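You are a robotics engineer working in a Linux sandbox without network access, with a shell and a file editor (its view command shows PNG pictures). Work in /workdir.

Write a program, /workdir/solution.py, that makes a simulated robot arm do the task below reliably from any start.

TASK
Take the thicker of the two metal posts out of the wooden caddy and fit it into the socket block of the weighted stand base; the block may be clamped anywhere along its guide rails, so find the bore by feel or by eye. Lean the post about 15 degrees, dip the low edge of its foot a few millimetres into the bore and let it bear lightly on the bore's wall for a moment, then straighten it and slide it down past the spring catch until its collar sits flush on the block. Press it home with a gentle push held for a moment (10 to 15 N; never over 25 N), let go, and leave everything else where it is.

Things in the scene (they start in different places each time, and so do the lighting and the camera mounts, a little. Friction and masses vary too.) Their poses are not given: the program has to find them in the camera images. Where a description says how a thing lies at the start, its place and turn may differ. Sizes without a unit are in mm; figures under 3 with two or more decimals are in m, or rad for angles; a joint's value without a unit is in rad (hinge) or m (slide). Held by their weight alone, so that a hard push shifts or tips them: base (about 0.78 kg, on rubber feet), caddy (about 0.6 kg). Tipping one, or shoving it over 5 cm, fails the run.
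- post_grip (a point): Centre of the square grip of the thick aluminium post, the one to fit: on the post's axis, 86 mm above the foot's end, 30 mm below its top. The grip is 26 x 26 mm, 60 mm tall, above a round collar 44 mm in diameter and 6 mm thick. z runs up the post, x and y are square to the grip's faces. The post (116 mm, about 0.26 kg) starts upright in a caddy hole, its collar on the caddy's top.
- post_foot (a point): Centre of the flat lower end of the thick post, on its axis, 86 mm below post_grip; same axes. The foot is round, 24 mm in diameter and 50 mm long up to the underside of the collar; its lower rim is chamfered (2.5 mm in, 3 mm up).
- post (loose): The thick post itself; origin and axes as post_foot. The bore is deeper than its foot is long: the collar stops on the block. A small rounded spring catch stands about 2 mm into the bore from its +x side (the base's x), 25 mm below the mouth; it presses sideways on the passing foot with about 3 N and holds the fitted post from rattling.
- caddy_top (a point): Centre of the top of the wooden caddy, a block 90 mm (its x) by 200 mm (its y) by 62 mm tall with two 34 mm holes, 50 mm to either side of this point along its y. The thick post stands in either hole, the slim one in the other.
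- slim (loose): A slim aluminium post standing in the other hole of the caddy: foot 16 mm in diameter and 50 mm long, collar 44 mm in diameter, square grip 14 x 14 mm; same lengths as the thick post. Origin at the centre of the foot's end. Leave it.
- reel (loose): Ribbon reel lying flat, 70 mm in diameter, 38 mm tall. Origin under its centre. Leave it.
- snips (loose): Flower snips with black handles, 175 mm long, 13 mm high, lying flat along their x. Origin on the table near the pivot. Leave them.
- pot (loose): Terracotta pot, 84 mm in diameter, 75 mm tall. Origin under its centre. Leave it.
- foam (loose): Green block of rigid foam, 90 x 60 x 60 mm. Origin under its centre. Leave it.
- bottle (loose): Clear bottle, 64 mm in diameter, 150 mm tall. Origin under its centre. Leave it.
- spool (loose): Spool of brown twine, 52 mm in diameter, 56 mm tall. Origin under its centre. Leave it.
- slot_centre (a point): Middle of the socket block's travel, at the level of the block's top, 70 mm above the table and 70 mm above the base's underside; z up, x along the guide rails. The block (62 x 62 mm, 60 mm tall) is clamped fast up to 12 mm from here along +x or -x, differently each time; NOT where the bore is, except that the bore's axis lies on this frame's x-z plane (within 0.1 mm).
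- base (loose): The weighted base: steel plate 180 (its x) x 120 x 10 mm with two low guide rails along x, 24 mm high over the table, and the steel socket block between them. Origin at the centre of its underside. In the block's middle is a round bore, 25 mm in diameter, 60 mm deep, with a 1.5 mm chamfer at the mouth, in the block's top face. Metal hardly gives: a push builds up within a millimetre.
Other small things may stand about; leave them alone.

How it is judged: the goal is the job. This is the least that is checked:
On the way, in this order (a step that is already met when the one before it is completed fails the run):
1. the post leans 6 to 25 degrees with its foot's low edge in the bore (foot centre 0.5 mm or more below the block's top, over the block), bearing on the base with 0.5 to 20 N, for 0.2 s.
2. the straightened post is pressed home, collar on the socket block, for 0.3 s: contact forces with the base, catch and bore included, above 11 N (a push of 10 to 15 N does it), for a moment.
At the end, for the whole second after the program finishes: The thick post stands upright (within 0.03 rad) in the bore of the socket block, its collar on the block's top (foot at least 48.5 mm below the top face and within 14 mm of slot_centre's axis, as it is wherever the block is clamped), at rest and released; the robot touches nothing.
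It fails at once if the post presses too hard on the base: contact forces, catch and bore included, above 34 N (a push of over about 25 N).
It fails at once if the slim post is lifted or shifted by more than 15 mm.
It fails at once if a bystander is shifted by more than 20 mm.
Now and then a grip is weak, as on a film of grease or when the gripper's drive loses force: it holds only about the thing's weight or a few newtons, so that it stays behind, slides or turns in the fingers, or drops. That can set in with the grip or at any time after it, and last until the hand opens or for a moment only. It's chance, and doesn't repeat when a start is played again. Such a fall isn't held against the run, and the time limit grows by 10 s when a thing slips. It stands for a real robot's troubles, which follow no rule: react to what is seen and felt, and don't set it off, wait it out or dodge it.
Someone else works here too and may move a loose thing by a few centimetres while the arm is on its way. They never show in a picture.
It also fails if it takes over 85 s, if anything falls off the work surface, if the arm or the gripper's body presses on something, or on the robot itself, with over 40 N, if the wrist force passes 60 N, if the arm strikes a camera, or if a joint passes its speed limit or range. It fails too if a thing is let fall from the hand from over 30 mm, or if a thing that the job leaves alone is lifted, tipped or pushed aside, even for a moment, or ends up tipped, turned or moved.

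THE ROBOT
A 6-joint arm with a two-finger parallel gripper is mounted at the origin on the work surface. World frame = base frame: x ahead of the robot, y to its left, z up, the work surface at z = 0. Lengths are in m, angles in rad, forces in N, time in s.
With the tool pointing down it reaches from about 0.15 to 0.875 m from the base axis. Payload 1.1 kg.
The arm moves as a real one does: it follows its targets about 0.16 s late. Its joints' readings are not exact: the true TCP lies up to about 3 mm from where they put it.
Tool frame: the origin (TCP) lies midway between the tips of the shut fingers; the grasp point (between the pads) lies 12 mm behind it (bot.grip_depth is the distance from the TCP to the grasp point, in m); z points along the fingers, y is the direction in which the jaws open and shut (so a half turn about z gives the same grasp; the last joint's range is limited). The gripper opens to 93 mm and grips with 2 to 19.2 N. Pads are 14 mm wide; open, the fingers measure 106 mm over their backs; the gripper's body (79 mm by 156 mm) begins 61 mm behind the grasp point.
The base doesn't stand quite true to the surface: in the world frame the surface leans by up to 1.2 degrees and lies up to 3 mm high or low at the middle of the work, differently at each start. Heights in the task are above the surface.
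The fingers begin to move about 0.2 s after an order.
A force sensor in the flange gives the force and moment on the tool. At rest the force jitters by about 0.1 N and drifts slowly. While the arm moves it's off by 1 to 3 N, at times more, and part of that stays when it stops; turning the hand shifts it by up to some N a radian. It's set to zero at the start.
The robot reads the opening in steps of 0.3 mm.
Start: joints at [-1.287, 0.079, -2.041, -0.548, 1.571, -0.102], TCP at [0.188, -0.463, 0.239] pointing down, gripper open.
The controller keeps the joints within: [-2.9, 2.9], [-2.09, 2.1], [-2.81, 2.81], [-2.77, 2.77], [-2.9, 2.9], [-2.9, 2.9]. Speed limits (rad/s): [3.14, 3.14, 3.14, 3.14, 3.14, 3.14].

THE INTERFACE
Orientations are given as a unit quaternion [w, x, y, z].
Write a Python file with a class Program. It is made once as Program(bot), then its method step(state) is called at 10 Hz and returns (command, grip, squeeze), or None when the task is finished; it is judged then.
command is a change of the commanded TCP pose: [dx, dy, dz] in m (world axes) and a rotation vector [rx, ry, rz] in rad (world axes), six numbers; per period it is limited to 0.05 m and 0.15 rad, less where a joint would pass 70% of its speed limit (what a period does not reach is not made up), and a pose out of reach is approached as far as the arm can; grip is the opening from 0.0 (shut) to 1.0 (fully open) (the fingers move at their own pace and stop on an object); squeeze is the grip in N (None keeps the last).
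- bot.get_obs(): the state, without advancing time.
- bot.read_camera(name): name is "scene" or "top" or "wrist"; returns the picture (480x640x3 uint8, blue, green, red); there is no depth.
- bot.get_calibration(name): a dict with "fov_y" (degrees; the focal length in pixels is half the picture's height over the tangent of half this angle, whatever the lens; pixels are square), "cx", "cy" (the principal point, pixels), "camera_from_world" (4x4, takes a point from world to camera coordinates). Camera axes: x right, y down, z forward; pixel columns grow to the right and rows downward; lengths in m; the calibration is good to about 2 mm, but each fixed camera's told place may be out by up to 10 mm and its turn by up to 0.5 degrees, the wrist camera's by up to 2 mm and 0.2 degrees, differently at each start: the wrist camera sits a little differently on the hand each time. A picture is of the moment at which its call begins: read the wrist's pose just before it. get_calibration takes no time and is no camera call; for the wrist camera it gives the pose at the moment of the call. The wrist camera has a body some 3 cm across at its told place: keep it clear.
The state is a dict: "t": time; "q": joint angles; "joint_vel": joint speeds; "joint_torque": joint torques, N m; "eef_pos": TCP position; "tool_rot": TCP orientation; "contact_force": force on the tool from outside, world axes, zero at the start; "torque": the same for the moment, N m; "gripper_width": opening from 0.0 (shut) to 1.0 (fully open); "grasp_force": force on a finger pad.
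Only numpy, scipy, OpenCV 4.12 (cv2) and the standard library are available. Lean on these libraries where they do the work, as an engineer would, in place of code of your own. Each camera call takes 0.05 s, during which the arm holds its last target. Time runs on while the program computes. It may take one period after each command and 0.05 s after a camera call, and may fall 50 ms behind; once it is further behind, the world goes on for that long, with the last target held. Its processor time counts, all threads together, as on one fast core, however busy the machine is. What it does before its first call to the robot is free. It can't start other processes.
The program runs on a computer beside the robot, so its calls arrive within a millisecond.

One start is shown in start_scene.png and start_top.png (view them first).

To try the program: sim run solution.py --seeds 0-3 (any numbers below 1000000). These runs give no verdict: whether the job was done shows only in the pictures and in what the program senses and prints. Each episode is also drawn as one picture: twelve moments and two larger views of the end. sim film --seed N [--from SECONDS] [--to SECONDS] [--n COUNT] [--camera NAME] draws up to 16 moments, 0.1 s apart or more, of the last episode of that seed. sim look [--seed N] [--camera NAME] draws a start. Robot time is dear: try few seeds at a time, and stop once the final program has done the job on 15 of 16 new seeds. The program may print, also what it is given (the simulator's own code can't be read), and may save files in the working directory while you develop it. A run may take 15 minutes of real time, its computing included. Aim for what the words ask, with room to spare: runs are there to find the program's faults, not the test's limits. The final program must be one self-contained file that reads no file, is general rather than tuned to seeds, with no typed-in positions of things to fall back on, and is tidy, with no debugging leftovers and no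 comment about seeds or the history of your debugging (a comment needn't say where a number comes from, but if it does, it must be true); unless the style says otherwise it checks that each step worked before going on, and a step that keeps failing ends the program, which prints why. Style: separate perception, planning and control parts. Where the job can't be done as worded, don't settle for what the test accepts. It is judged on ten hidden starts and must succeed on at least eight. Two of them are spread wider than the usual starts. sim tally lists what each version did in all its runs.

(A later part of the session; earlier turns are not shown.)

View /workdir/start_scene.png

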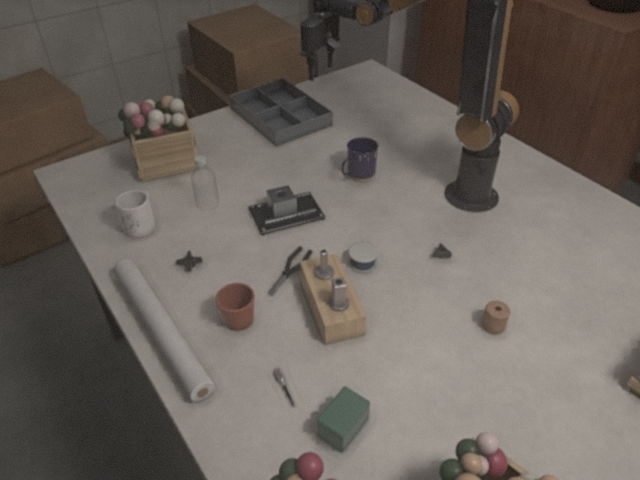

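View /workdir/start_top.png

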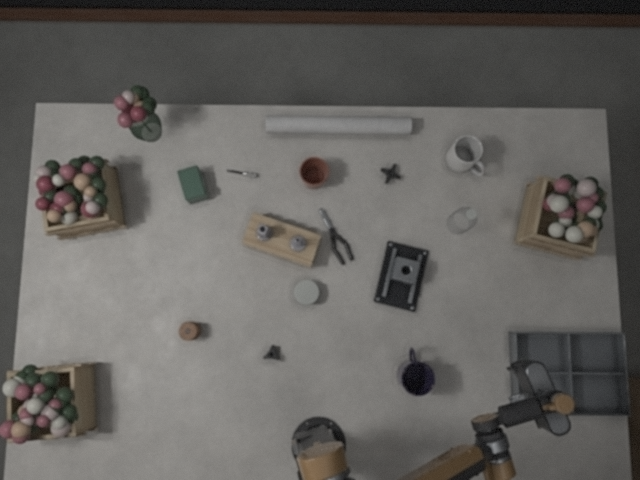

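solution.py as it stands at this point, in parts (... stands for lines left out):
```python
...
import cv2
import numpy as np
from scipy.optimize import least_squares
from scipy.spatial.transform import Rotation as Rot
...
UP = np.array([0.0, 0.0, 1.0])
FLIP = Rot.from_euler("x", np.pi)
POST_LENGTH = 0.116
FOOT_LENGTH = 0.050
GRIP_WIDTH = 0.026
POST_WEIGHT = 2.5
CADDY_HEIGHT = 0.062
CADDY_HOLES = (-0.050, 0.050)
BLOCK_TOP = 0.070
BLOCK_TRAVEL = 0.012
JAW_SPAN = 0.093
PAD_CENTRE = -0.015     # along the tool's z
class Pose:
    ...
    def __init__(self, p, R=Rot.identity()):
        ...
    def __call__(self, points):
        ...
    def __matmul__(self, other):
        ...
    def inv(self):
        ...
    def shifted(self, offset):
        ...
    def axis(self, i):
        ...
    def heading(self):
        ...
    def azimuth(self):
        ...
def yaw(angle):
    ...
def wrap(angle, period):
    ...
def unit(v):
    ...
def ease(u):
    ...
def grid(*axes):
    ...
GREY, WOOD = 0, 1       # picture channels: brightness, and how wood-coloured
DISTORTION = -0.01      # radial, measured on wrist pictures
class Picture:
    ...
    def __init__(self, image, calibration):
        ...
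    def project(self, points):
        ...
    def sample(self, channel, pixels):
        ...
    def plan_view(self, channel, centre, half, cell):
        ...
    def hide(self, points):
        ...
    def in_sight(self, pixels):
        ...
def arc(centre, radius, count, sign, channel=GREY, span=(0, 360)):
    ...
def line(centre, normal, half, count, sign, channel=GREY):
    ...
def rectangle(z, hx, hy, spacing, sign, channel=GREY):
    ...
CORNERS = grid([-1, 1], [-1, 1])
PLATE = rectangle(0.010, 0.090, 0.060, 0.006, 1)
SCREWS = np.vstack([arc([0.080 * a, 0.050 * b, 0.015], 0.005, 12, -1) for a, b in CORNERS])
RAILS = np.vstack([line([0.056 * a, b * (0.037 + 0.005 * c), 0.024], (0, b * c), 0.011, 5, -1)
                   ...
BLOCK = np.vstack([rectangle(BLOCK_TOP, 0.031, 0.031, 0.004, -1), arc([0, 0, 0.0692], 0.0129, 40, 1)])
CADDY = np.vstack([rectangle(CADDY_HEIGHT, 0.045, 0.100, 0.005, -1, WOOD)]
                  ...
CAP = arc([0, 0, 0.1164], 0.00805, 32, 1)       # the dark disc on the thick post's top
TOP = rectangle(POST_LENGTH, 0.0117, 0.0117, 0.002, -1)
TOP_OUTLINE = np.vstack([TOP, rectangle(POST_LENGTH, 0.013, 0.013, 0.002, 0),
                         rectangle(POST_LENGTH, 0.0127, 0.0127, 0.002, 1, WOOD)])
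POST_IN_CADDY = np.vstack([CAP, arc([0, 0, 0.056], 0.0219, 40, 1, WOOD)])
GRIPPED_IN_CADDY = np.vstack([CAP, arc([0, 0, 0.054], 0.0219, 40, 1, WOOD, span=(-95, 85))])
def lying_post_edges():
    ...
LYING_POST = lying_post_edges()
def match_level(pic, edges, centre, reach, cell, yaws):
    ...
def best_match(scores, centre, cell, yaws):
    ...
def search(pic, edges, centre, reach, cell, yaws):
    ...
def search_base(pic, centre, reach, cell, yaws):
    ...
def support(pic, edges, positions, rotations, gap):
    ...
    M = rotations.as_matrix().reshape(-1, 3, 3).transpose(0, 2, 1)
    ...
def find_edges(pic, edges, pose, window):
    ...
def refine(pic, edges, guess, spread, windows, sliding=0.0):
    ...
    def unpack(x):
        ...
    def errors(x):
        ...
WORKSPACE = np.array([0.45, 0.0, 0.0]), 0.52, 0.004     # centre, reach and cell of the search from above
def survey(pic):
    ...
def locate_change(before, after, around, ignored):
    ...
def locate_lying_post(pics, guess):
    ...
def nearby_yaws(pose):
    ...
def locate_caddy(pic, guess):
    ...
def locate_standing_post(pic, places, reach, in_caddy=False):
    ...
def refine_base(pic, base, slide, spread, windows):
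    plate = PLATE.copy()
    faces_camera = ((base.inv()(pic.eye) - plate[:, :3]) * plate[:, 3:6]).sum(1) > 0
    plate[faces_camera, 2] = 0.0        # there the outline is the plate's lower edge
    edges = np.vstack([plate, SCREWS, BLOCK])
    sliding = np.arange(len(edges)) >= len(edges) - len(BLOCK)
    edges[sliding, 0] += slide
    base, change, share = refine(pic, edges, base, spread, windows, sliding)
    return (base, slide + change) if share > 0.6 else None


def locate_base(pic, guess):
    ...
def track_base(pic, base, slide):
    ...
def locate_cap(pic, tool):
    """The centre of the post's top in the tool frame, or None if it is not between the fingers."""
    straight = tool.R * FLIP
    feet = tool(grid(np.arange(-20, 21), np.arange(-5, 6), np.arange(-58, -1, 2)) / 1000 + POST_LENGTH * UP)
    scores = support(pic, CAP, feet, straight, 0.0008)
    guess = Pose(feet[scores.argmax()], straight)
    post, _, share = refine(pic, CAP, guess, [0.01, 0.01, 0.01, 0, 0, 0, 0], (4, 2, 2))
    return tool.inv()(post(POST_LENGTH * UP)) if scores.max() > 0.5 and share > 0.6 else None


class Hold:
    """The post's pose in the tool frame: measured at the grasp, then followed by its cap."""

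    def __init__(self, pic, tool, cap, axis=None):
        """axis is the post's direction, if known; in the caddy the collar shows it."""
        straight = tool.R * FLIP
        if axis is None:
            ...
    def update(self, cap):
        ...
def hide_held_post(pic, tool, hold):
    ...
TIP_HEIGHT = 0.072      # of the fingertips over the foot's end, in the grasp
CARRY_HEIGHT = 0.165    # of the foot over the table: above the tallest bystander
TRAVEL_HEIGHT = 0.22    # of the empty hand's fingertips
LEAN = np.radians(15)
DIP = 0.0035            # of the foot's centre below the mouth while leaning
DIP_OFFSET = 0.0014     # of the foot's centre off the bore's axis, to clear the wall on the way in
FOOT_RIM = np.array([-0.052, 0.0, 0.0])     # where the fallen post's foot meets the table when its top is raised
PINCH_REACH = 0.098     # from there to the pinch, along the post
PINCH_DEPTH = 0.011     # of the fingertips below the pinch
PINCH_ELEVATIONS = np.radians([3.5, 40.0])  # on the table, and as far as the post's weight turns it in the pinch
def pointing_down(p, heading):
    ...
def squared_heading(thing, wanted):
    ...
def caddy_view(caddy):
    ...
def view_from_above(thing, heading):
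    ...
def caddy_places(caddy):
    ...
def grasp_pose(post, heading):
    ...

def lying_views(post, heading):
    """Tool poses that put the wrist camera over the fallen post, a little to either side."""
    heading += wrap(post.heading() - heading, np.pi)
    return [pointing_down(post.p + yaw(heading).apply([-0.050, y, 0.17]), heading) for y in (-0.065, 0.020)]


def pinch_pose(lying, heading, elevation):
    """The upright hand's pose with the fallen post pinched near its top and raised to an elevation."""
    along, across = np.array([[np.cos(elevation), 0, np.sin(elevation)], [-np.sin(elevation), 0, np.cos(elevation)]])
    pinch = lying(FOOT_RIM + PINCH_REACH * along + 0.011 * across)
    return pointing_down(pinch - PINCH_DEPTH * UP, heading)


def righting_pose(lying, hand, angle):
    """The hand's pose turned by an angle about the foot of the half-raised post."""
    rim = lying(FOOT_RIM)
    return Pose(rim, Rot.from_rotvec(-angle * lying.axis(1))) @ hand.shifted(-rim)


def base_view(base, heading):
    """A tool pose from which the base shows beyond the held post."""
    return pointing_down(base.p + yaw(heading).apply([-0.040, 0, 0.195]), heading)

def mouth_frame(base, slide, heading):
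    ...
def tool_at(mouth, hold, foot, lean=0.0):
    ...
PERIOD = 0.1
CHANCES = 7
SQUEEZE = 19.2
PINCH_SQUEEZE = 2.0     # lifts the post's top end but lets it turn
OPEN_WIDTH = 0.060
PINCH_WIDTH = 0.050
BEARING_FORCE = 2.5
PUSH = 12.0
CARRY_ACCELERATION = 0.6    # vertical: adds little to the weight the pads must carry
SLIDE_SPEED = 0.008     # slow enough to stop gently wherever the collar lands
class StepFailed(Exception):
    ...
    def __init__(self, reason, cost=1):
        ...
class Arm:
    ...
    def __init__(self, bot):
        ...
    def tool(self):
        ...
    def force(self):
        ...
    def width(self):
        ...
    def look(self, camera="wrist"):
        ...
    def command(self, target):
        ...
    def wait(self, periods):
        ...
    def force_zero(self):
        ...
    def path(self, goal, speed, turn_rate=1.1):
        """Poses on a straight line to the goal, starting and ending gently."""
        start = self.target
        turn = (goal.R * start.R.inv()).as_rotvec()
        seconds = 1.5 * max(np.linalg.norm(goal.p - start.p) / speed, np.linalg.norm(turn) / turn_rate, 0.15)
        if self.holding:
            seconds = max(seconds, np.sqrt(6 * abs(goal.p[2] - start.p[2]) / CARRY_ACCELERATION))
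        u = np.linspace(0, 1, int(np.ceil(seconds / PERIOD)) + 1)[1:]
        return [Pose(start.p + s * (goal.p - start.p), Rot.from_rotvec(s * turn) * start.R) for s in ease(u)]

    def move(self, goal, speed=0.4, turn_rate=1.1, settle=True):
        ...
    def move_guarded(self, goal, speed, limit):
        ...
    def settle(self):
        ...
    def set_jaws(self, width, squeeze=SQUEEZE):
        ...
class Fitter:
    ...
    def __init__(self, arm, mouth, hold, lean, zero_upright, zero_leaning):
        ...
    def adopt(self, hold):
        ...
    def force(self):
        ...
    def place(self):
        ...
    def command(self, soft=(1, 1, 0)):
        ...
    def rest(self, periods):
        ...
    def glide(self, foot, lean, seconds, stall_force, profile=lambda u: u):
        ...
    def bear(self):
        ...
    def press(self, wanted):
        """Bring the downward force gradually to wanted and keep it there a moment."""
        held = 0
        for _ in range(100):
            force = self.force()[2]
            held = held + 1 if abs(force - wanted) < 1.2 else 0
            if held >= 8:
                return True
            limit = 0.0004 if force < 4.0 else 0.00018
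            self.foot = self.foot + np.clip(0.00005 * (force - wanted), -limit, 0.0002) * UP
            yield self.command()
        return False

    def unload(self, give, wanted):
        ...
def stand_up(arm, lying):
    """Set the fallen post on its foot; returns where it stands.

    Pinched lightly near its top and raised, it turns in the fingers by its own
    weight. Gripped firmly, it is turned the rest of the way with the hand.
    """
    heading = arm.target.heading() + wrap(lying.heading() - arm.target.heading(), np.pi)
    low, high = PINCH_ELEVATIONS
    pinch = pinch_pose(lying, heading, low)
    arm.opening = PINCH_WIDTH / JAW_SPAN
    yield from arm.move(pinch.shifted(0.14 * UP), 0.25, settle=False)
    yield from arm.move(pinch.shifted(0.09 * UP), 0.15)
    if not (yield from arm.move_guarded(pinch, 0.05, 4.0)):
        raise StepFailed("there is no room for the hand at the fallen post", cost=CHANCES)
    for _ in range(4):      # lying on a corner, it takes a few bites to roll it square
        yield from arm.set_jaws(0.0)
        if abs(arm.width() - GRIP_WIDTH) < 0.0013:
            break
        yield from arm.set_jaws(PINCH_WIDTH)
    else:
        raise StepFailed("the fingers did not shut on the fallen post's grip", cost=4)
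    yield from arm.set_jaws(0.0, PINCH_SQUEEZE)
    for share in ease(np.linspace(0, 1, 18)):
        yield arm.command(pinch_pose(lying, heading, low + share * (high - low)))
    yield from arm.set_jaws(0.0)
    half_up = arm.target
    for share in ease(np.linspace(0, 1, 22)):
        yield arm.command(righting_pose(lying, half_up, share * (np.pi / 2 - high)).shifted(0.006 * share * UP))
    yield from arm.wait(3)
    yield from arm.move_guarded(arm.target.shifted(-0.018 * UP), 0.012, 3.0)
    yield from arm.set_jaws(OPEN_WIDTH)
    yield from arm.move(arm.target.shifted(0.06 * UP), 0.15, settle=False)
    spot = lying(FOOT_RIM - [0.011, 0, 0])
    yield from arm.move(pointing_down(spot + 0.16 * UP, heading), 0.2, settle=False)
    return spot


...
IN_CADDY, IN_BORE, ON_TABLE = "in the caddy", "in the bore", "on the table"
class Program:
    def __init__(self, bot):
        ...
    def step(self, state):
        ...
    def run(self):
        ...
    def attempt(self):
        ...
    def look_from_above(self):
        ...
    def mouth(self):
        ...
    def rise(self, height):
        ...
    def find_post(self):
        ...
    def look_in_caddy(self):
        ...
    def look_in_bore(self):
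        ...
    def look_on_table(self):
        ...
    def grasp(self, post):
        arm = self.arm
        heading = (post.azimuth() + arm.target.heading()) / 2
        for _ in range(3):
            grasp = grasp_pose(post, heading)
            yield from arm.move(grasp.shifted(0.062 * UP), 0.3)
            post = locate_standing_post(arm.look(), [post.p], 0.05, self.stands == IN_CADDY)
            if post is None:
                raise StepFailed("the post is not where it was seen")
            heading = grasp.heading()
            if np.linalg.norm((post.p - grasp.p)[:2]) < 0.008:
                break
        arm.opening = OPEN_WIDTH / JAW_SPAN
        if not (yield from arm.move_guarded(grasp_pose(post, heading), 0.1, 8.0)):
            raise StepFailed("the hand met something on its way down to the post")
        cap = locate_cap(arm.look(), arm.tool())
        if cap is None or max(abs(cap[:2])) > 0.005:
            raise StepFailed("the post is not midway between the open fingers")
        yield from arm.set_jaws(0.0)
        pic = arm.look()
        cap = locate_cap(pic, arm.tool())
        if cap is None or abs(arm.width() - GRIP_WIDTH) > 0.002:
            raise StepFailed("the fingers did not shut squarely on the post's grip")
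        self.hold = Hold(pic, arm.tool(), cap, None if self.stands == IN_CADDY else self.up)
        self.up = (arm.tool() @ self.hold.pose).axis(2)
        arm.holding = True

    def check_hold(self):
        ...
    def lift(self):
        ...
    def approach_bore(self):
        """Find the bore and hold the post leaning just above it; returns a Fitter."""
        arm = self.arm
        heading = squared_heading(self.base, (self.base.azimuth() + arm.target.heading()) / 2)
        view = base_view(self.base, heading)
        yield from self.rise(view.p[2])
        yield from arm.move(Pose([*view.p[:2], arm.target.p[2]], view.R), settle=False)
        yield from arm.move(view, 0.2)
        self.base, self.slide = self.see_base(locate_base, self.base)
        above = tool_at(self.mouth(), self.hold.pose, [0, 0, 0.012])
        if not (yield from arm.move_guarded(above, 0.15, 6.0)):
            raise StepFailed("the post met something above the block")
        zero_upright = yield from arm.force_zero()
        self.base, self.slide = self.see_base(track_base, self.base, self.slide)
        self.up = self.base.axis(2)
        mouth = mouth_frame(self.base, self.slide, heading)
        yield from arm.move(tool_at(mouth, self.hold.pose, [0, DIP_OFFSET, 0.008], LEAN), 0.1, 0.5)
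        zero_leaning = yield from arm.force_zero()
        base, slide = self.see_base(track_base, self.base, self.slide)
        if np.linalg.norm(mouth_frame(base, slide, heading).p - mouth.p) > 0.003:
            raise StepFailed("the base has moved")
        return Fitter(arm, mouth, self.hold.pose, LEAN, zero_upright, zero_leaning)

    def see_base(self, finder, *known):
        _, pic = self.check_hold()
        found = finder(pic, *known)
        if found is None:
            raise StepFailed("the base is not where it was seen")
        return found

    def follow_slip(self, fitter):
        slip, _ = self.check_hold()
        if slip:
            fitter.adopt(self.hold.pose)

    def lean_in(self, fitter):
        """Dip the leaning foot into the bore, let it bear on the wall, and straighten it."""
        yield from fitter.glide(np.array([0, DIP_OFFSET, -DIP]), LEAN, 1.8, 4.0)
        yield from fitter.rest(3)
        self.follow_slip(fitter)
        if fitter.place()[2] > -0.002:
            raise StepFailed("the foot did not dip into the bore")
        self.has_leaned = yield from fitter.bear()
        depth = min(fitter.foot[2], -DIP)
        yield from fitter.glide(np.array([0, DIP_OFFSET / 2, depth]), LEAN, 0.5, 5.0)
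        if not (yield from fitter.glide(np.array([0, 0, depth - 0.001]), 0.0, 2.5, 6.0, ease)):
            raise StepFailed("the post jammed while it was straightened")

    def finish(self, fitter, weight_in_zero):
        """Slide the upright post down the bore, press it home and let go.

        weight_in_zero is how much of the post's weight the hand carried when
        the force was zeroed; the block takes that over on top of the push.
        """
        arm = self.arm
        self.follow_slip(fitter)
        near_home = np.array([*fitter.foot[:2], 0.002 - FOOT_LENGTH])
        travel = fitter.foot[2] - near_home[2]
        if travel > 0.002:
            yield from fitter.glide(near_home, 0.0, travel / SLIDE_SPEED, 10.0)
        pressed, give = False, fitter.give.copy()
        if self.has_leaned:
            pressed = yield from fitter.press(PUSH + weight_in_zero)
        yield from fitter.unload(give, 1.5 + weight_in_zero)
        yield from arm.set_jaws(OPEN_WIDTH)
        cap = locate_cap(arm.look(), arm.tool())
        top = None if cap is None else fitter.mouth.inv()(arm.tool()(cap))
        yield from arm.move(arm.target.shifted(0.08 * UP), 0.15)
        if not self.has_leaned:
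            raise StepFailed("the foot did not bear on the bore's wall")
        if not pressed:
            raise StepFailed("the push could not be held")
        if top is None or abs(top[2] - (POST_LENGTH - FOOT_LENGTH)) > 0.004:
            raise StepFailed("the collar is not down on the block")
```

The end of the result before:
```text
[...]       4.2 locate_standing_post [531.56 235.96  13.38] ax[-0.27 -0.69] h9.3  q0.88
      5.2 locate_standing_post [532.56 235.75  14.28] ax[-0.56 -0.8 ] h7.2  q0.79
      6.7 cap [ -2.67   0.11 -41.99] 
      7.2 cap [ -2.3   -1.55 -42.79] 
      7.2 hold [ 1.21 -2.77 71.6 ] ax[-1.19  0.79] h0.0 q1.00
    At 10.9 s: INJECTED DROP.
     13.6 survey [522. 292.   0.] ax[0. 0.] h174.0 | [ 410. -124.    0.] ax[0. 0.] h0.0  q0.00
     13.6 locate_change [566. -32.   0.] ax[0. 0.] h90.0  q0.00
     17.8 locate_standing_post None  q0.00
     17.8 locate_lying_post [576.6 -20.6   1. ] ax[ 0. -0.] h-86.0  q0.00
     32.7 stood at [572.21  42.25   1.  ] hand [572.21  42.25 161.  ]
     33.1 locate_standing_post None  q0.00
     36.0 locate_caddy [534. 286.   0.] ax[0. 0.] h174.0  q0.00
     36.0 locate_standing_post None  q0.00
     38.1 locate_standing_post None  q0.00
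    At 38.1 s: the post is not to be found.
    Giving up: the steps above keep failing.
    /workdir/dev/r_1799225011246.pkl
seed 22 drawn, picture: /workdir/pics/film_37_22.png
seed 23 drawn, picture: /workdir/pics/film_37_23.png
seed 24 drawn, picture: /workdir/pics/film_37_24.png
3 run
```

```bash
cd /workdir; sim film --seed 24 --from 22 --to 33.2 --n 16 --camera wrist; cp $(ls -t pics/part*|head -1) dev/m.png
```

View /workdir/dev/m.png

```text
picture: /workdir/pics/part_5_24.png
```

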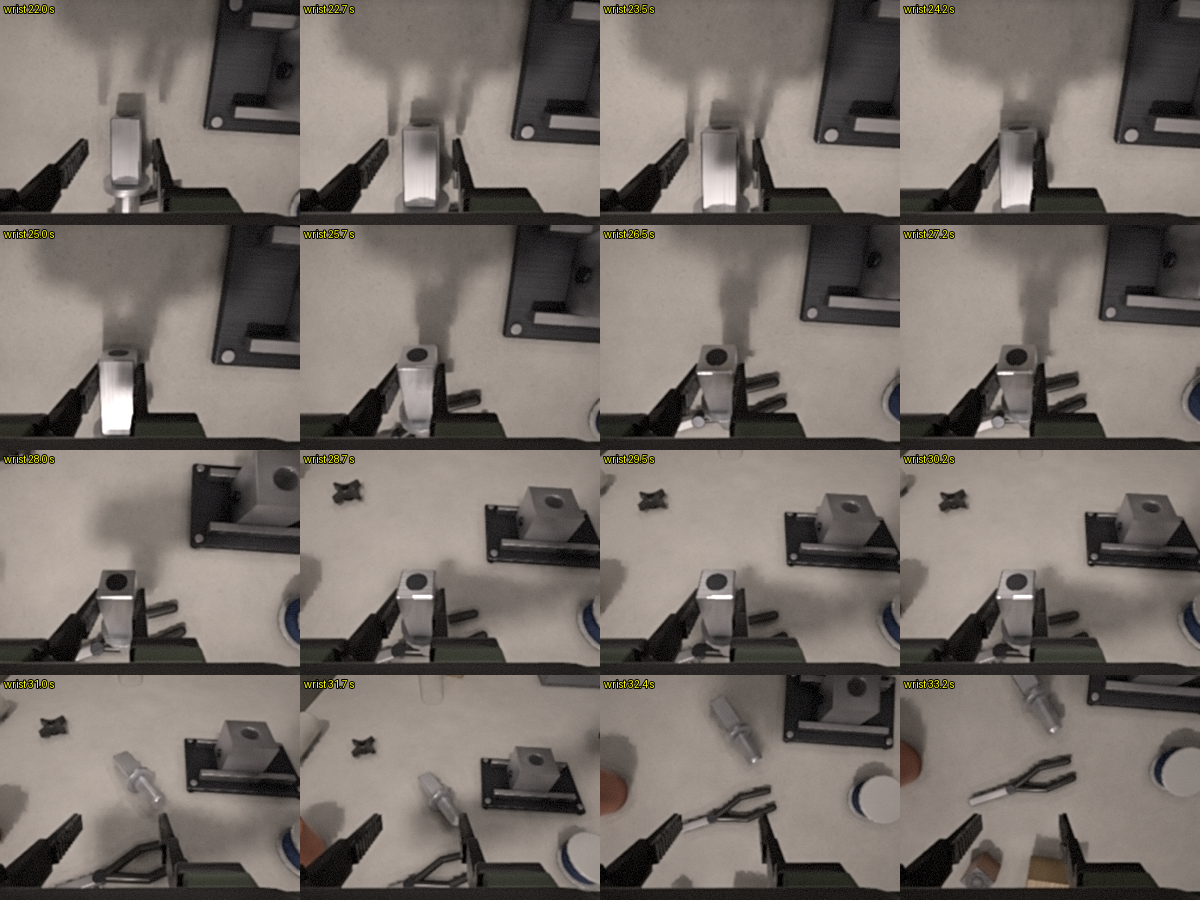

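```bash
cd /workdir; python3 - <<'E'
s=open('solution.py').read()
s=s.replace('''    for share in ease(np.linspace(0, 1, 22)):
        yield arm.command(righting_pose(lying, half_up, share * (np.pi / 2 - high)).shifted(0.006 * share * UP))
    yield from arm.wait(3)
    yield from arm.move_guarded(arm.target.shifted(-0.018 * UP), 0.012, 3.0)
''','''    spot = lying([0.025, 0, 0])     # under its grip the table is known to be bare
    carry = spot - lying(FOOT_RIM - [0.011, 0, 0]) + 0.008 * UP
    for share in ease(np.linspace(0, 1, 24)):
        hop = 0.015 * np.sin(np.pi * share) * UP
        yield arm.command(righting_pose(lying, half_up, share * (np.pi / 2 - high)).shifted(share * carry + hop))
    yield from arm.wait(3)
    yield from arm.move_guarded(arm.target.shifted(-0.020 * UP), 0.012, 3.0)
''').replace("    spot = lying(FOOT_RIM - [0.011, 0, 0])\n","")
s=s.replace('''max(abs(cap[:2])) > 0.005:
            raise StepFailed("the post is not midway between the open fingers")
''','''max(abs(cap[:2])) > 0.008:
            raise StepFailed("the post is not midway between the open fingers")
        if max(abs(cap[:2])) > 0.003:
            yield from arm.move(arm.target @ Pose([*cap[:2], 0]), 0.03)
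''')
s=s.replace("np.arange(-5, 6), np.arange(-58","np.arange(-7, 8), np.arange(-58")
open('solution.py','w').write(s)
E
cat > dev/weak.py <<'E'

_P2=Program
class Program(_P2):
    weak=0
    def step(s,st):
        r=super().step(st)
        if r is not None and s.weak==1:
            if r[1]>0: s.weak=2
            else: r=(r[0],r[1],2.0)
        return r
    def WHERE(s,*a,**k):
        if s.weak==0: s.weak=1; print(now(),'INJECTED WEAK')
        return (yield from super().WHERE(*a,**k))
E
F="track_\|printed\|survey\|locate_caddy"
(cat solution.py dev/wrap.py; sed s/WHERE/approach_bore/ dev/weak.py) > dev/tw.py; sim run dev/tw.py --seeds 25-26 | grep -v "$F"
(cat solution.py dev/wrap.py; sed s/WHERE/finish/ dev/weak.py) > dev/tw.py; sim run dev/tw.py --seeds 27 | grep -v "$F"
sed -i '/^CHANCES=5/d' dev/drop.py; cat solution.py dev/wrap.py dev/drop.py > dev/td.py; sim run dev/td.py --seeds 28 | grep -v "$F"
```

```text
seed 25: ran (64.77 s, 0.92 s of it while the program computed)
  peaks (forces smoothed over 0.04 s; joint_speed as a share of its limit): {'wrist_N': 11.32, 'joint_speed': 0.24}
      2.4 locate_standing_post [ 451.1  -367.55    8.05] ax[-0.08 -0.03] h73.5  q0.84
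      3.5 locate_standing_post [ 451.12 -367.74   11.62] ax[-0.1   0.24] h72.0  q0.80
      4.8 cap [  0.05  -0.2  -46.32] 
      5.3 cap [  0.1   -1.55 -46.68] 
      5.3 hold [ 0.74 -1.   69.35] ax[-0.35 -0.28] h-0.0 q0.97
      8.0 INJECTED WEAK
     11.2 SLIP 0.7 [ 0.74 -1.02 70.02] ax[-0.35 -0.28] h-0.0 gf 2.0
     11.2 locate_base [569.63 168.71  -3.03] ax[0.37 0.26] h170.5 | -0.0028 mouth [572.84 168.57  66.95] q0.98
     16.3 glide True F [ 0.67 -0.26  0.38] max [0.8  1.03 0.61] foot [ 0.14  1.16 -2.48] give [ 0.02 -0.06  0.  ]
     21.7 bear False F [1.06 0.87 0.57] max [1.01 1.07 1.4 ] foot [ 0.35 -4.77 -3.52] give [ 0.3  -0.06  0.  ]
     22.2 glide True F [ 0.49 -0.11  0.62] max [1.06 0.87 0.7 ] foot [ 0.12 -1.83 -3.  ] give [ 0.37 -0.03  0.  ]
     24.7 glide True F [ 0.18  0.31 -0.75] max [0.71 0.99 0.89] foot [ 0.39 -0.28 -4.53] give [ 0.37 -0.08  0.  ]
     24.7 SLIP 1.4 [ 0.74 -0.99 71.47] ax[-0.35 -0.28] h-0.0 gf 2.0
     30.1 glide True F [-0.53 -1.04  1.08] max [0.75 1.19 1.73] foot [  0.3   -0.25 -47.18] give [ 0.36 -0.18  0.  ]
     31.5 unload None F [-0.6   0.42  0.61] max [0.83 1.04 1.21] foot [  0.38  -0.36 -48.01] give [ 0.36 -0.19  0.  ]
     32.1 cap [ -1.86  -0.86 -41.38] 
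    At 33.4 s: the foot did not bear on the bore's wall.
     34.5 locate_standing_post [571.55 169.74  11.27] ax[0. 0.] h81.8  q0.97
     35.4 locate_standing_post [571.56 168.68  14.31] ax[0. 0.] h82.9  q0.85
     36.8 cap [  0.4    0.65 -47.18] 
     37.4 cap [  0.76  -1.6  -47.72] 
     37.4 hold [ 0.66 -1.23 68.28] ax[ 0.05 -0.18] h0.0 q0.94
     41.2 locate_base [568.32 169.51  -3.34] ax[0.18 0.2 ] h170.5 | -0.0031 mouth [571.61 169.24  66.65] q0.98
     46.2 glide True F [ 0.51 -0.19  0.46] max [0.47 0.64 0.3 ] foot [ 0.22  1.16 -2.46] give [0. 0. 0.]
     48.3 bear True F [1.41 2.79 0.11] max [1.93 2.35 0.69] foot [ 0.2   0.49 -3.57] give [0.71 0.   0.  ]
     48.8 glide True F [0.06 1.6  0.64] max [1.41 2.81 0.56] foot [ 0.88  0.42 -3.55] give [0.84 0.65 0.  ]
     51.3 glide True F [-0.35 -1.46  0.32] max [0.76 1.99 1.17] foot [ 0.87  0.49 -4.54] give [0.83 0.69 0.  ]
     56.8 glide True F [0.52 0.23 1.12] max [2.37 2.69 1.79] foot [ -0.46  -0.74 -47.16] give [-0.69 -0.53  0.  ]
     60.1 press True F [-0.83 -1.34 13.92] max [ 4.    1.7  13.81] foot [  0.41  -0.33 -50.45] give [-3.13 -1.83  0.  ]
     61.5 unload None F [4.13 1.38 4.03] max [ 3.9   1.44 14.37] foot [ -0.67  -0.61 -50.33] give [-0.4  -0.65  0.  ]
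     62.1 cap [  1.56  -1.64 -47.91] in mouth [-0.48 -0.83 65.49]
    The post is fitted.
    /workdir/dev/r_1799225133882.pkl
seed 26: ran (66.38 s, 0.82 s of it while the program computed)
  peaks (forces smoothed over 0.04 s; joint_speed as a share of its limit): {'wrist_N': 14.0, 'joint_speed': 0.34}
      2.6 locate_standing_post [470.62 -96.88  10.87] ax[0.05 0.03] h12.4  q0.90
      3.6 locate_standing_post [469.38 -97.87   7.76] ax[-0.39 -0.02] h11.9  q0.89
      5.1 cap [ -1.01   0.53 -45.12] 
      5.6 cap [ -0.6   -0.62 -45.6 ] 
      5.6 hold [ 0.35 -0.59 69.77] ax[-0.26  0.06] h0.0 q1.00
      8.2 INJECTED WEAK
     10.6 SLIP 8.0 [-5.49 -0.49 75.21] ax[3.42 0.06] h0.0 gf 2.0
     10.6 locate_base [492.49 205.93  -5.04] ax[0.08 0.2 ] h14.0 | 0.0075 mouth [499.9  207.99  64.94] q0.93
     15.6 glide True F [-0.26  0.1   0.02] max [0.57 0.63 0.47] foot [-0.07  1.34 -2.62] give [0. 0. 0.]
     15.8 SLIP 4.7 [-10.12  -0.23  74.2 ] ax[6.38 0.06] h0.0 gf 2.0
     21.9 bear False F [ 0.49  1.33 -0.26] max [0.94 1.54 0.53] foot [-4.67 -4.21 -2.86] give [0.04 0.   0.  ]
     22.4 glide True F [0.47 0.39 0.12] max [0.7  1.33 0.46] foot [-1.62 -1.3  -3.19] give [0.04 0.19 0.  ]
     24.9 glide True F [0.54 0.02 0.45] max [0.96 0.59 1.23] foot [ 0.09  0.1  -4.46] give [0.09 0.19 0.  ]
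     24.9 SLIP 6.9 [-16.96  -0.1   73.38] ax[10.69  0.06] h0.0 gf 2.0
     30.8 glide True F [-0.78 -1.    5.95] max [4.14 1.47 4.23] foot [ -1.33  -0.56 -46.61] give [ 5.05 -0.23  0.  ]
     32.1 unload None F [ 2.54 -0.64  1.61] max [2.97 1.43 6.71] foot [ -2.09  -0.67 -47.42] give [ 5.38 -0.5   0.  ]
     32.8 cap [  6.97   0.75 -40.08] 
    At 34.1 s: the foot did not bear on the bore's wall.
     35.1 locate_standing_post [498.06 208.34  10.3 ] ax[0. 0.] h12.4  q0.99
     36.0 locate_standing_post [498.04 207.87  12.48] ax[0. 0.] h12.0  q0.96
     37.3 cap [  0.43   0.67 -46.44] 
     37.9 cap [  0.87  -0.8  -46.89] 
     37.9 hold [ 0.98 -0.9  69.11] ax[-0.06  0.05] h0.0 q1.00
     41.7 locate_base [491.12 206.19  -5.02] ax[0.08 0.33] h14.0 | 0.0075 mouth [498.47 208.4   64.96] q0.92
     46.7 glide True F [-0.14 -0.1   0.32] max [0.38 0.52 0.67] foot [-0.06  1.27 -2.6 ] give [0. 0. 0.]
     48.7 bear True F [0.2  2.58 1.02] max [0.37 2.44 1.12] foot [-0.02  0.63 -3.53] give [0. 0. 0.]
     49.3 glide True F [0.03 2.2  1.42] max [0.31 2.9  1.57] foot [-0.11  0.71 -3.64] give [0.   0.94 0.  ]
     51.9 glide True F [ 0.46 -1.14 -0.86] max [1.36 2.21 1.42] foot [ 0.05  0.9  -4.57] give [0.16 1.11 0.  ]
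     57.4 glide True F [ 0.34  0.25 -0.04] max [1.99 2.22 1.03] foot [ -1.13  -0.01 -47.27] give [-1.15  0.09  0.  ]
     61.8 press True F [-0.71 -0.58 14.7 ] max [ 3.5   1.38 14.83] foot [  0.44  -0.07 -50.93] give [-4.71 -0.27  0.  ]
     63.2 unload None F [-0.11  0.52  7.81] max [ 1.37  0.58 15.72] foot [ -0.8   -0.14 -50.85] give [-1.19  0.09  0.  ]
     63.8 cap [  1.14  -0.36 -47.13] in mouth [-1.27 -0.71 65.02]
    The post is fitted.
    /workdir/dev/r_1799225133074.pkl
seed 25 drawn, picture: /workdir/pics/film_39_25.png
seed 26 drawn, picture: /workdir/pics/film_39_26.png
2 run
seed 27: ran (53.54 s, 0.79 s of it while the program computed)
  peaks (forces smoothed over 0.04 s; joint_speed as a share of its limit): {'wrist_N': 16.32, 'joint_speed': 0.33}; upsets: ['base was moved 32 mm at 2.3 s']
      4.2 locate_standing_post [530.12 252.    13.97] ax[-0.38 -0.63] h75.5  q0.81
      5.2 locate_standing_post [531.18 251.02  13.7 ] ax[-0.73 -0.62] h74.9  q0.82
      6.7 cap [ -1.51   0.12 -43.74] 
      7.2 cap [ -1.18   1.22 -44.11] 
      7.2 hold [ 1.43  0.36 70.88] ax[-0.92  0.53] h0.0 q0.97
     12.4 locate_base [504.17 -69.95  -2.31] ax[-0.58 -0.54] h167.4 | -0.0025 mouth [505.93 -71.16  67.7 ] q0.94
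     17.4 glide True F [ 0.79 -0.02  0.85] max [0.68 0.65 1.16] foot [ 0.39  1.26 -2.87] give [0. 0. 0.]
     19.4 bear True F [1.03 2.27 1.75] max [1.03 2.16 1.39] foot [ 0.39  0.53 -3.29] give [0.13 0.   0.  ]
     20.0 glide True F [0.69 1.87 1.42] max [1.17 3.22 1.82] foot [ 0.42  0.6  -3.39] give [0.21 0.97 0.  ]
     22.6 glide True F [-0.35 -1.83  0.07] max [0.95 2.37 1.42] foot [ 0.61  0.45 -4.14] give [0.23 0.29 0.  ]
     22.6 INJECTED WEAK
     28.1 glide True F [-0.64 -0.1   0.96] max [0.86 1.83 1.8 ] foot [  0.64   0.39 -47.01] give [0.22 0.55 0.  ]
     38.1 press False F [-0.79 -1.12 14.59] max [ 3.08  2.89 15.21] foot [  0.49  -0.1  -62.11] give [-2.32 -1.86  0.  ]
     39.5 unload None F [ 0.6  -1.24  2.05] max [ 4.95  1.18 15.56] foot [ -0.54  -0.08 -61.73] give [1.26 0.44 0.  ]
     40.1 cap [ -4.28   2.71 -55.86] in mouth [-1.96 -0.55 66.46]
    At 41.4 s: the push could not be held.
     42.5 locate_standing_post [502.46 -71.4   12.07] ax[0. 0.] h78.2  q0.86
     43.3 locate_standing_post [502.43 -71.84  14.53] ax[0. 0.] h81.9  q0.81
     44.8 cap [  0.69   0.56 -47.96] in mouth [-1.81 -0.52 66.14]
     45.3 cap [  0.76   1.48 -47.96] in mouth [-1.88 -0.99 65.84]
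     45.3 hold [ 2.04  0.3  68.03] ax[-0.63  0.58] h0.0 q0.94
     48.9 press True F [-0.97  0.61 12.12] max [ 3.69  1.59 12.46] foot [ -0.79  -1.28 -50.29] give [-3.24  0.8   0.  ]
     50.3 unload None F [0.03 0.48 5.15] max [ 2.01  0.64 12.97] foot [ -1.59  -1.21 -50.21] give [ 0.27 -0.    0.  ]
     50.9 cap [  1.07   0.58 -48.7 ] in mouth [-1.95 -0.83 65.99]
    The post is fitted.
    /workdir/dev/r_1799225185766.pkl
seed 27 drawn, picture: /workdir/pics/film_40_27.png
1 run
seed 28: ran (57.1 s, 3.3 s of it while the program computed)
  peaks (forces smoothed over 0.04 s; joint_speed as a share of its limit): {'wrist_N': 3.73, 'joint_speed': 0.54}
      3.8 locate_standing_post [ 519.82 -247.41   14.23] ax[-0.42 -0.27] h55.5  q0.82
      4.8 locate_standing_post [ 519.55 -247.58   12.91] ax[-0.54 -0.44] h55.2  q0.73
      6.3 cap [ -3.74  -1.81 -40.4 ] 
      7.6 cap [  0.39  -1.78 -40.59] 
      7.6 hold [ 4.97  0.07 72.78] ax[-1.44 -0.58] h-0.0 q0.97
    At 11.4 s: INJECTED DROP.
     15.3 locate_change [574. 120.   0.] ax[0. 0.] h70.0  q0.00
     21.2 locate_standing_post None  q0.00
     21.2 locate_lying_post [598.6  92.6   1. ] ax[0. 0.] h70.0  q0.00
     36.5 stood at [607.15 116.09   1.  ] hand [607.15 116.09 161.  ]
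     36.9 locate_standing_post None  q0.00
     39.2 locate_standing_post None  q0.00
     41.8 locate_standing_post None  q0.00
    At 41.8 s: the post is not to be found.
     45.4 locate_change [606. 184.   0.] ax[0. 0.] h170.0  q0.00
     49.9 locate_standing_post None  q0.00
     49.9 locate_lying_post None  q0.00
     53.1 locate_standing_post None  q0.00
     55.8 locate_standing_post None  q0.00
    At 55.8 s: the post is not to be found.
    Giving up: the steps above keep failing.
    /workdir/dev/r_1799225233723.pkl
seed 28 drawn, picture: /workdir/pics/film_41_28.png
1 run
```

```bash
cd /workdir; sim film --seed 28 --from 20.5 --to 37 --n 16 --camera wrist; cp $(ls -t pics/part*|head -1) dev/m.png
```

View /workdir/dev/m.png

```text
picture: /workdir/pics/part_6_28.png
```

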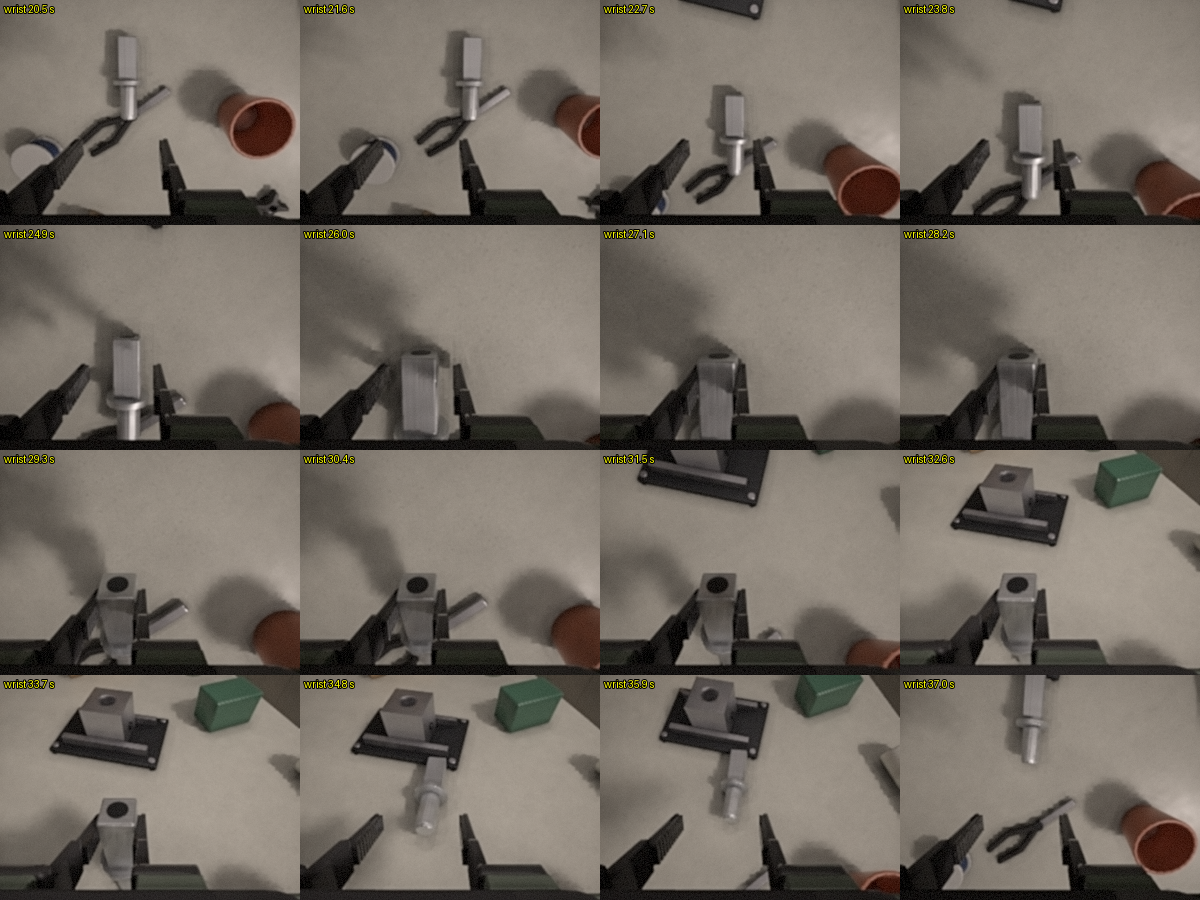

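```bash
cd /workdir; python3 - <<'E'
s=open('solution.py').read()
s=s.replace('''class Hold:''','''def locate_pinched_tilt(pic, tool):
    """How far from upright the pinched post leans towards the camera, by its cap's ellipse, or None."""
    edges = CAP.copy()
    edges[:, 2] = 0.0
    tops = tool(grid(np.arange(0, 26), np.arange(-3, 4), np.arange(-34, -9, 2)) / 1000)
    turns = tool.R * FLIP * Rot.from_euler("y", np.radians(np.arange(40, 76, 5)))
    scores = np.array([support(pic, edges, tops, turn, 0.0008) for turn in turns])
    k, i = np.unravel_index(scores.argmax(), scores.shape)
    top, _, share = refine(pic, edges, Pose(tops[i], turns[k]), [0.01, 0.01, 0.01, 0, 0.2, 0, 0], (3, 2, 2))
    return np.arccos(-top.axis(2) @ tool.axis(2)) if scores.max() > 0.5 and share > 0.7 else None


class Hold:''')
s=s.replace('''    heading = arm.target.heading() + wrap(lying.heading() - arm.target.heading(), np.pi)
    low, high = PINCH_ELEVATIONS
    pinch = pinch_pose(lying, heading, low)
    arm.opening = PINCH_WIDTH / JAW_SPAN
    yield from arm.move(pinch.shifted(0.14 * UP), 0.25, settle=False)
''','''    heading = pinch_heading(lying)
    low, high = PINCH_ELEVATIONS
    pinch = pinch_pose(lying, heading, low)
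    arm.opening = PINCH_WIDTH / JAW_SPAN
    halfway = (heading + arm.target.heading()) / 2
    yield from arm.move(pointing_down(pinch.p + 0.16 * UP, halfway), 0.25, settle=False)
    yield from arm.move(pinch.shifted(0.15 * UP), 0.25, settle=False)
''')
s=s.replace('''    half_up = arm.target
''','''    half_up = arm.target
    tilt = locate_pinched_tilt(arm.look(), arm.tool()) or np.pi / 2 - high
''').replace("righting_pose(lying, half_up, share * (np.pi / 2 - high))","righting_pose(lying, half_up, tilt, share)")
s=s.replace('''def righting_pose(lying, hand, angle):
    """The hand's pose turned by an angle about the foot of the half-raised post."""
    rim = lying(FOOT_RIM)
    return Pose(rim, Rot.from_rotvec(-angle * lying.axis(1))) @ hand.shifted(-rim)
''','''def righting_pose(lying, hand, tilt, spot, share):
    """The hand's pose a share of the way from holding the post at a tilt to holding it upright over a spot."""
    pinch = hand.p + PINCH_DEPTH * UP
    foot = pinch - (PINCH_REACH + 0.002) * lying.R.apply([np.sin(tilt), 0, np.cos(tilt)])
    moved = foot + share * (spot - foot) + 0.015 * np.sin(np.pi * share) * UP
    return Pose(moved, Rot.from_rotvec(-share * tilt * lying.axis(1))) @ hand.shifted(-foot)
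''')
s=s.replace('''    carry = spot - lying(FOOT_RIM - [0.011, 0, 0]) + 0.008 * UP
''','').replace('''        hop = 0.015 * np.sin(np.pi * share) * UP
''','').replace("righting_pose(lying, half_up, tilt, share).shifted(share * carry + hop))","righting_pose(lying, half_up, tilt, spot + 0.010 * UP, share))")
s=s.replace("shifted(-0.020 * UP), 0.012","shifted(-0.022 * UP), 0.012")
s=s.replace('''def pinch_pose(''','''def pinch_heading(lying):
    """The heading that puts the camera over the fallen post's top end, if the last joint turns that far."""
    turn = wrap(lying.heading() - lying.azimuth(), 2 * np.pi)
    return lying.azimuth() + (turn if abs(turn) < 2.4 else wrap(turn, np.pi))


def pinch_pose(''')
s=s.replace('''    yield from arm.move(pointing_down(spot + 0.16 * UP, heading), 0.2, settle=False)
''','''    yield from arm.move(pointing_down(spot + 0.16 * UP, (heading + lying.azimuth()) / 2), 0.2, settle=False)
''')
s=s.replace('''        """Poses on a straight line to the goal, starting and ending gently."""
        start = self.target
        turn = (goal.R * start.R.inv()).as_rotvec()
''','''        """Poses on a straight line to the goal, starting and ending gently.

        The hand turns the short way relative to the swinging arm, which keeps the last joint in range.
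        """
        start = self.target
        swing = goal.azimuth() - start.azimuth()
        turn = (yaw(-swing) * goal.R * start.R.inv()).as_rotvec()
''').replace('''        return [Pose(start.p + s * (goal.p - start.p), Rot.from_rotvec(s * turn) * start.R) for s in ease(u)]''','''        return [Pose(start.p + s * (goal.p - start.p), yaw(s * swing) * Rot.from_rotvec(s * turn) * start.R)
                for s in ease(u)]''')
s=s.replace('''        for _ in range(100):
            force = self.force()[2]''','''        for _ in range(140):
            force = self.force()[2]''')
s=s.replace('''        if max(abs(cap[:2])) > 0.003:
            yield from arm.move(arm.target @ Pose([*cap[:2], 0]), 0.03)
''','''        offset = cap + (POST_LENGTH - TIP_HEIGHT) * UP
        if max(abs(offset)) > 0.003:
            yield from arm.move(arm.target @ Pose(offset), 0.03)
''')
s=s.replace('''        base, slide = self.see_base(track_base, self.base, self.slide)
        if np.linalg.norm(mouth_frame(base, slide, heading).p - mouth.p) > 0.003:
            raise StepFailed("the base has moved")
        return''','''        self.check_base(self.check_hold()[1])
        return''')
s=s.replace('''    def follow_slip(self, fitter):
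        slip, _ = self.check_hold()
        if slip:
            fitter.adopt(self.hold.pose)
''','''    def check_base(self, pic):
        found = track_base(pic, self.base, self.slide)
        if found is None or np.linalg.norm((found[0].p - self.base.p)[:2]) > 0.003:
            raise StepFailed("the base has moved")

    def follow_slip(self, fitter):
        """Tell the fitter if the post has slipped in the hand; returns the picture."""
        slip, pic = self.check_hold()
        if slip:
            fitter.adopt(self.hold.pose)
        return pic
''').replace('''        self.follow_slip(fitter)
        if fitter.place()''','''        self.check_base(self.follow_slip(fitter))
        if fitter.place()''')
s=s.replace("return (base, slide + change) if share > 0.6 else None","return (base, slide + change) if share > 0.55 else None")
open('solution.py','w').write(s)
E
F="printed\|survey\|locate_caddy\|glide"
cat solution.py dev/wrap.py dev/drop.py > dev/td.py; sim run dev/td.py --seeds 28-30 | grep -v "$F"
```

```text
seed 28: ran (67.68 s, 1.93 s of it while the program computed)
  peaks (forces smoothed over 0.04 s; joint_speed as a share of its limit): {'wrist_N': 12.77, 'joint_speed': 0.37}
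      2.8 locate_standing_post [ 519.9  -247.43   14.79] ax[-0.41 -0.22] h54.9  q0.84
      5.2 locate_standing_post [ 520.13 -248.32   11.17] ax[-0.77 -0.03] h54.0  q0.79
      6.6 cap [ -2.68   0.14 -42.27] 
      7.2 cap [ -2.41  -0.99 -42.72] 
      7.2 hold [ 0.72 -1.81 72.08] ax[-1.14  0.54] h0.0 q1.00
    At 11.0 s: INJECTED DROP.
     13.6 locate_change [502. 188.   0.] ax[0. 0.] h110.0  q0.00
     18.6 locate_standing_post None  q0.00
     18.6 locate_lying_post [520.  187.4   1. ] ax[0. 0.] h100.0  q0.00
     27.7 locate_pinched_tilt 0.9172  q1.00
     34.9 stood at [515.66 212.02   1.  ] hand [515.66 212.02 161.  ]
     35.3 locate_standing_post [513.3  212.33  -5.68] ax[0. 0.] h9.6  q0.93
     37.0 locate_standing_post [513.41 213.94  -3.81] ax[0. 0.] h11.0  q0.94
     38.4 cap [ -0.16   0.62 -46.55] 
     39.0 cap [ -0.2   -1.5  -46.86] 
     39.0 hold [ 2.14 -0.57 69.11] ax[-1.15 -0.46] h-0.0 q1.00
     43.8 locate_base [639.48 332.6    1.43] ax[-0.94 -0.88] h147.4 | -0.0016 mouth [639.71 330.64  71.42] q0.92
     45.4 track_base [639.   332.36   1.3 ] ax[-0.93 -0.74] h147.4 | -0.0016 mouth [639.22 330.58  71.3 ] q0.99
     46.9 track_base [639.18 332.15   1.57] ax[-0.92 -0.51] h147.3 | -0.0016 mouth [639.37 330.7   71.57] q0.96
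     49.1 track_base [639.17 332.09   1.69] ax[-0.93 -0.53] h147.3 | -0.0015 mouth [639.34 330.6   71.69] q0.97
     50.6 bear True F [-0.42  2.36  0.29] max [0.83 2.35 0.45] foot [-0.22  1.32 -4.21] give [-0.02  0.    0.  ]
     63.1 press True F [ 0.    1.48 13.97] max [ 4.98  5.23 14.5 ] foot [ -0.59   0.23 -51.09] give [-3.91  3.29  0.  ]
     64.5 unload None F [-1.8   0.64  8.68] max [ 2.55  1.48 14.06] foot [ -1.73   0.76 -51.04] give [-0.69  1.04  0.  ]
     65.1 cap [ -0.9   -0.87 -48.17] in mouth [-2.03  0.87 64.51]
    The post is fitted.
    /workdir/dev/r_1799225352990.pkl
seed 29: ran (66.04 s, 1.99 s of it while the program computed)
  peaks (forces smoothed over 0.04 s; joint_speed as a share of its limit): {'wrist_N': 13.1, 'joint_speed': 0.41}
      2.0 locate_standing_post [ 421.22 -282.74   21.42] ax[-0.13  0.44] h69.5  q0.85
      3.0 locate_standing_post [ 420.12 -282.75   19.29] ax[-0.19  0.52] h69.6  q0.71
      4.5 cap [ -3.12  -0.23 -41.06] 
      5.8 cap [  0.32  -0.57 -44.48] 
      5.8 hold [ 3.67  0.68 69.6 ] ax[-1.02 -0.39] h-0.0 q1.00
    At 9.6 s: INJECTED DROP.
     11.9 locate_change [446.  64.   0.] ax[0. 0.] h70.0  q0.00
     16.2 locate_standing_post None  q0.00
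     16.2 locate_lying_post [460.6  75.4   1. ] ax[0. 0.] h67.0  q0.00
     25.4 locate_pinched_tilt 0.9090  q1.00
     33.0 stood at [470.37  98.41   1.  ] hand [470.37  98.41 161.  ]
     33.4 locate_standing_post [469.48 102.19  -7.75] ax[0. 0.] h68.1  q0.86
     34.6 locate_standing_post [471.11  99.99  -5.62] ax[0. 0.] h67.6  q0.86
     36.1 cap [  0.3    0.35 -47.21] 
     37.3 cap [  0.13  -0.25 -44.17] 
     37.3 hold [-0.57  1.77 71.81] ax[ 0.35 -1.  ] h0.0 q1.00
     41.4 locate_base [456.65 203.57  -4.05] ax[-0.24  0.46] h163.9 | -0.0109 mouth [466.78 201.12  66.01] q0.99
     42.9 track_base [456.16 203.21  -4.43] ax[-0.13  0.51] h163.9 | -0.0109 mouth [466.45 200.82  65.62] q0.93
     44.5 track_base [456.82 202.92  -4.38] ax[-0.13  0.7 ] h163.9 | -0.0109 mouth [467.09 200.76  65.68] q0.84
     46.7 track_base [456.86 202.84  -4.32] ax[-0.07  0.67] h163.9 | -0.0109 mouth [467.22 200.64  65.72] q0.87
     49.2 bear True F [-0.31  2.27  0.74] max [0.48 2.09 1.26] foot [-0.09 -0.7  -3.81] give [ 0.   -0.01  0.  ]
     61.4 press True F [-0.53  0.93 13.46] max [ 3.48  3.85 13.64] foot [ -0.07  -1.21 -50.09] give [-2.7   3.02  0.  ]
     62.8 unload None F [-1.11  0.97  7.92] max [ 1.47  2.3  15.64] foot [ -0.51  -0.66 -49.93] give [-0.6  -0.25  0.  ]
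     63.4 cap [ -0.25  -1.07 -44.09] in mouth [-1.25  0.62 65.81]
    The post is fitted.
    /workdir/dev/r_1799225354145.pkl
seed 30: ran (73.78 s, 1.88 s of it while the program computed)
  peaks (forces smoothed over 0.04 s; joint_speed as a share of its limit): {'wrist_N': 15.08, 'joint_speed': 0.47}
      3.1 locate_standing_post [ 642.32 -156.28   12.75] ax[-0.45  0.01] h22.6  q0.90
      4.1 locate_standing_post [ 642.81 -157.14   12.86] ax[-0.64 -0.03] h23.2  q0.84
      5.6 cap [ -3.27  -1.22 -40.95] 
      6.8 cap [  0.65  -0.39 -45.11] 
      6.8 hold [ 3.95  0.93 69.07] ax[-1.04 -0.45] h-0.0 q0.97
    At 10.6 s: INJECTED DROP.
     13.2 locate_change [382.  48.   0.] ax[0. 0.] h160.0  q0.00
     17.0 locate_standing_post None  q0.00
     17.0 locate_lying_post [397.4  36.6  -1. ] ax[0. 0.] h159.0  q0.00
     25.8 locate_pinched_tilt None  q0.31
     33.2 stood at [374.06  45.56  -1.  ] hand [374.06  45.56 159.  ]
     33.6 locate_standing_post [375.25  45.96  -9.86] ax[0. 0.] h69.0  q0.94
     34.4 locate_standing_post [373.12  47.45 -10.07] ax[0. 0.] h69.3  q0.93
     35.9 cap [ -1.83   0.72 -46.76] 
     36.4 cap [ -3.41  -0.34 -47.5 ] 
     36.4 hold [-1.17 -1.07 68.48] ax[-1.1   0.36] h0.0 q1.00
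     37.4 SLIP 6.5 [-6.74 -0.77 71.8 ] ax[2.57 0.36] h0.0 gf 19.2
    At 38.9 s: the post slipped as it was lifted.
     39.8 locate_standing_post [369.9   50.03 -11.63] ax[0. 0.] h69.2  q1.00
     40.6 locate_standing_post [370.42  49.36 -10.59] ax[0. 0.] h70.2  q0.99
     42.0 cap [  0.78   1.4  -47.91] 
     43.3 cap [  0.14  -0.07 -44.24] 
     43.3 hold [ 2.37 -0.73 71.73] ax[-1.1   0.33] h0.0 q1.00
     47.6 SLIP 8.7 [-3.98 -0.83 77.67] ax[2.82 0.33] h0.0 gf 19.2
     47.6 locate_base [445.9  187.22  -6.02] ax[-0.81  0.37] h5.9 | 0.0040 mouth [448.88 188.09  64.02] q0.96
     49.2 track_base [445.46 187.36  -6.51] ax[-0.9   0.31] h5.9 | 0.0040 mouth [448.31 188.15  63.54] q0.88
     50.7 track_base [445.46 187.47  -6.46] ax[-1.06  0.24] h5.9 | 0.0039 mouth [448.06 188.17  63.6 ] q0.85
     54.9 track_base [445.5  187.41  -6.87] ax[-1.    0.26] h5.9 | 0.0039 mouth [448.19 188.13  63.19] q0.81
     57.0 bear True F [-0.74  2.39  0.95] max [2.33 2.4  1.09] foot [-4.    1.36 -3.47] give [-4.19  1.14  0.  ]
     69.2 press True F [-0.75 -0.65 13.99] max [ 2.41  1.89 14.18] foot [ -2.11   0.11 -50.57] give [-5.46 -1.04  0.  ]
     70.6 unload None F [4.93 0.92 5.69] max [ 6.24  0.95 14.83] foot [ -3.16  -0.14 -50.44] give [-2.96  0.13  0.  ]
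     71.2 cap [  4.67   0.58 -38.99] in mouth [-1.12 -1.   65.82]
    The post is fitted.
    /workdir/dev/r_1799225363682.pkl
seed 28 drawn, picture: /workdir/pics/film_44_28.png
seed 29 drawn, picture: /workdir/pics/film_44_29.png
seed 30 drawn, picture: /workdir/pics/film_44_30.png
3 run
```

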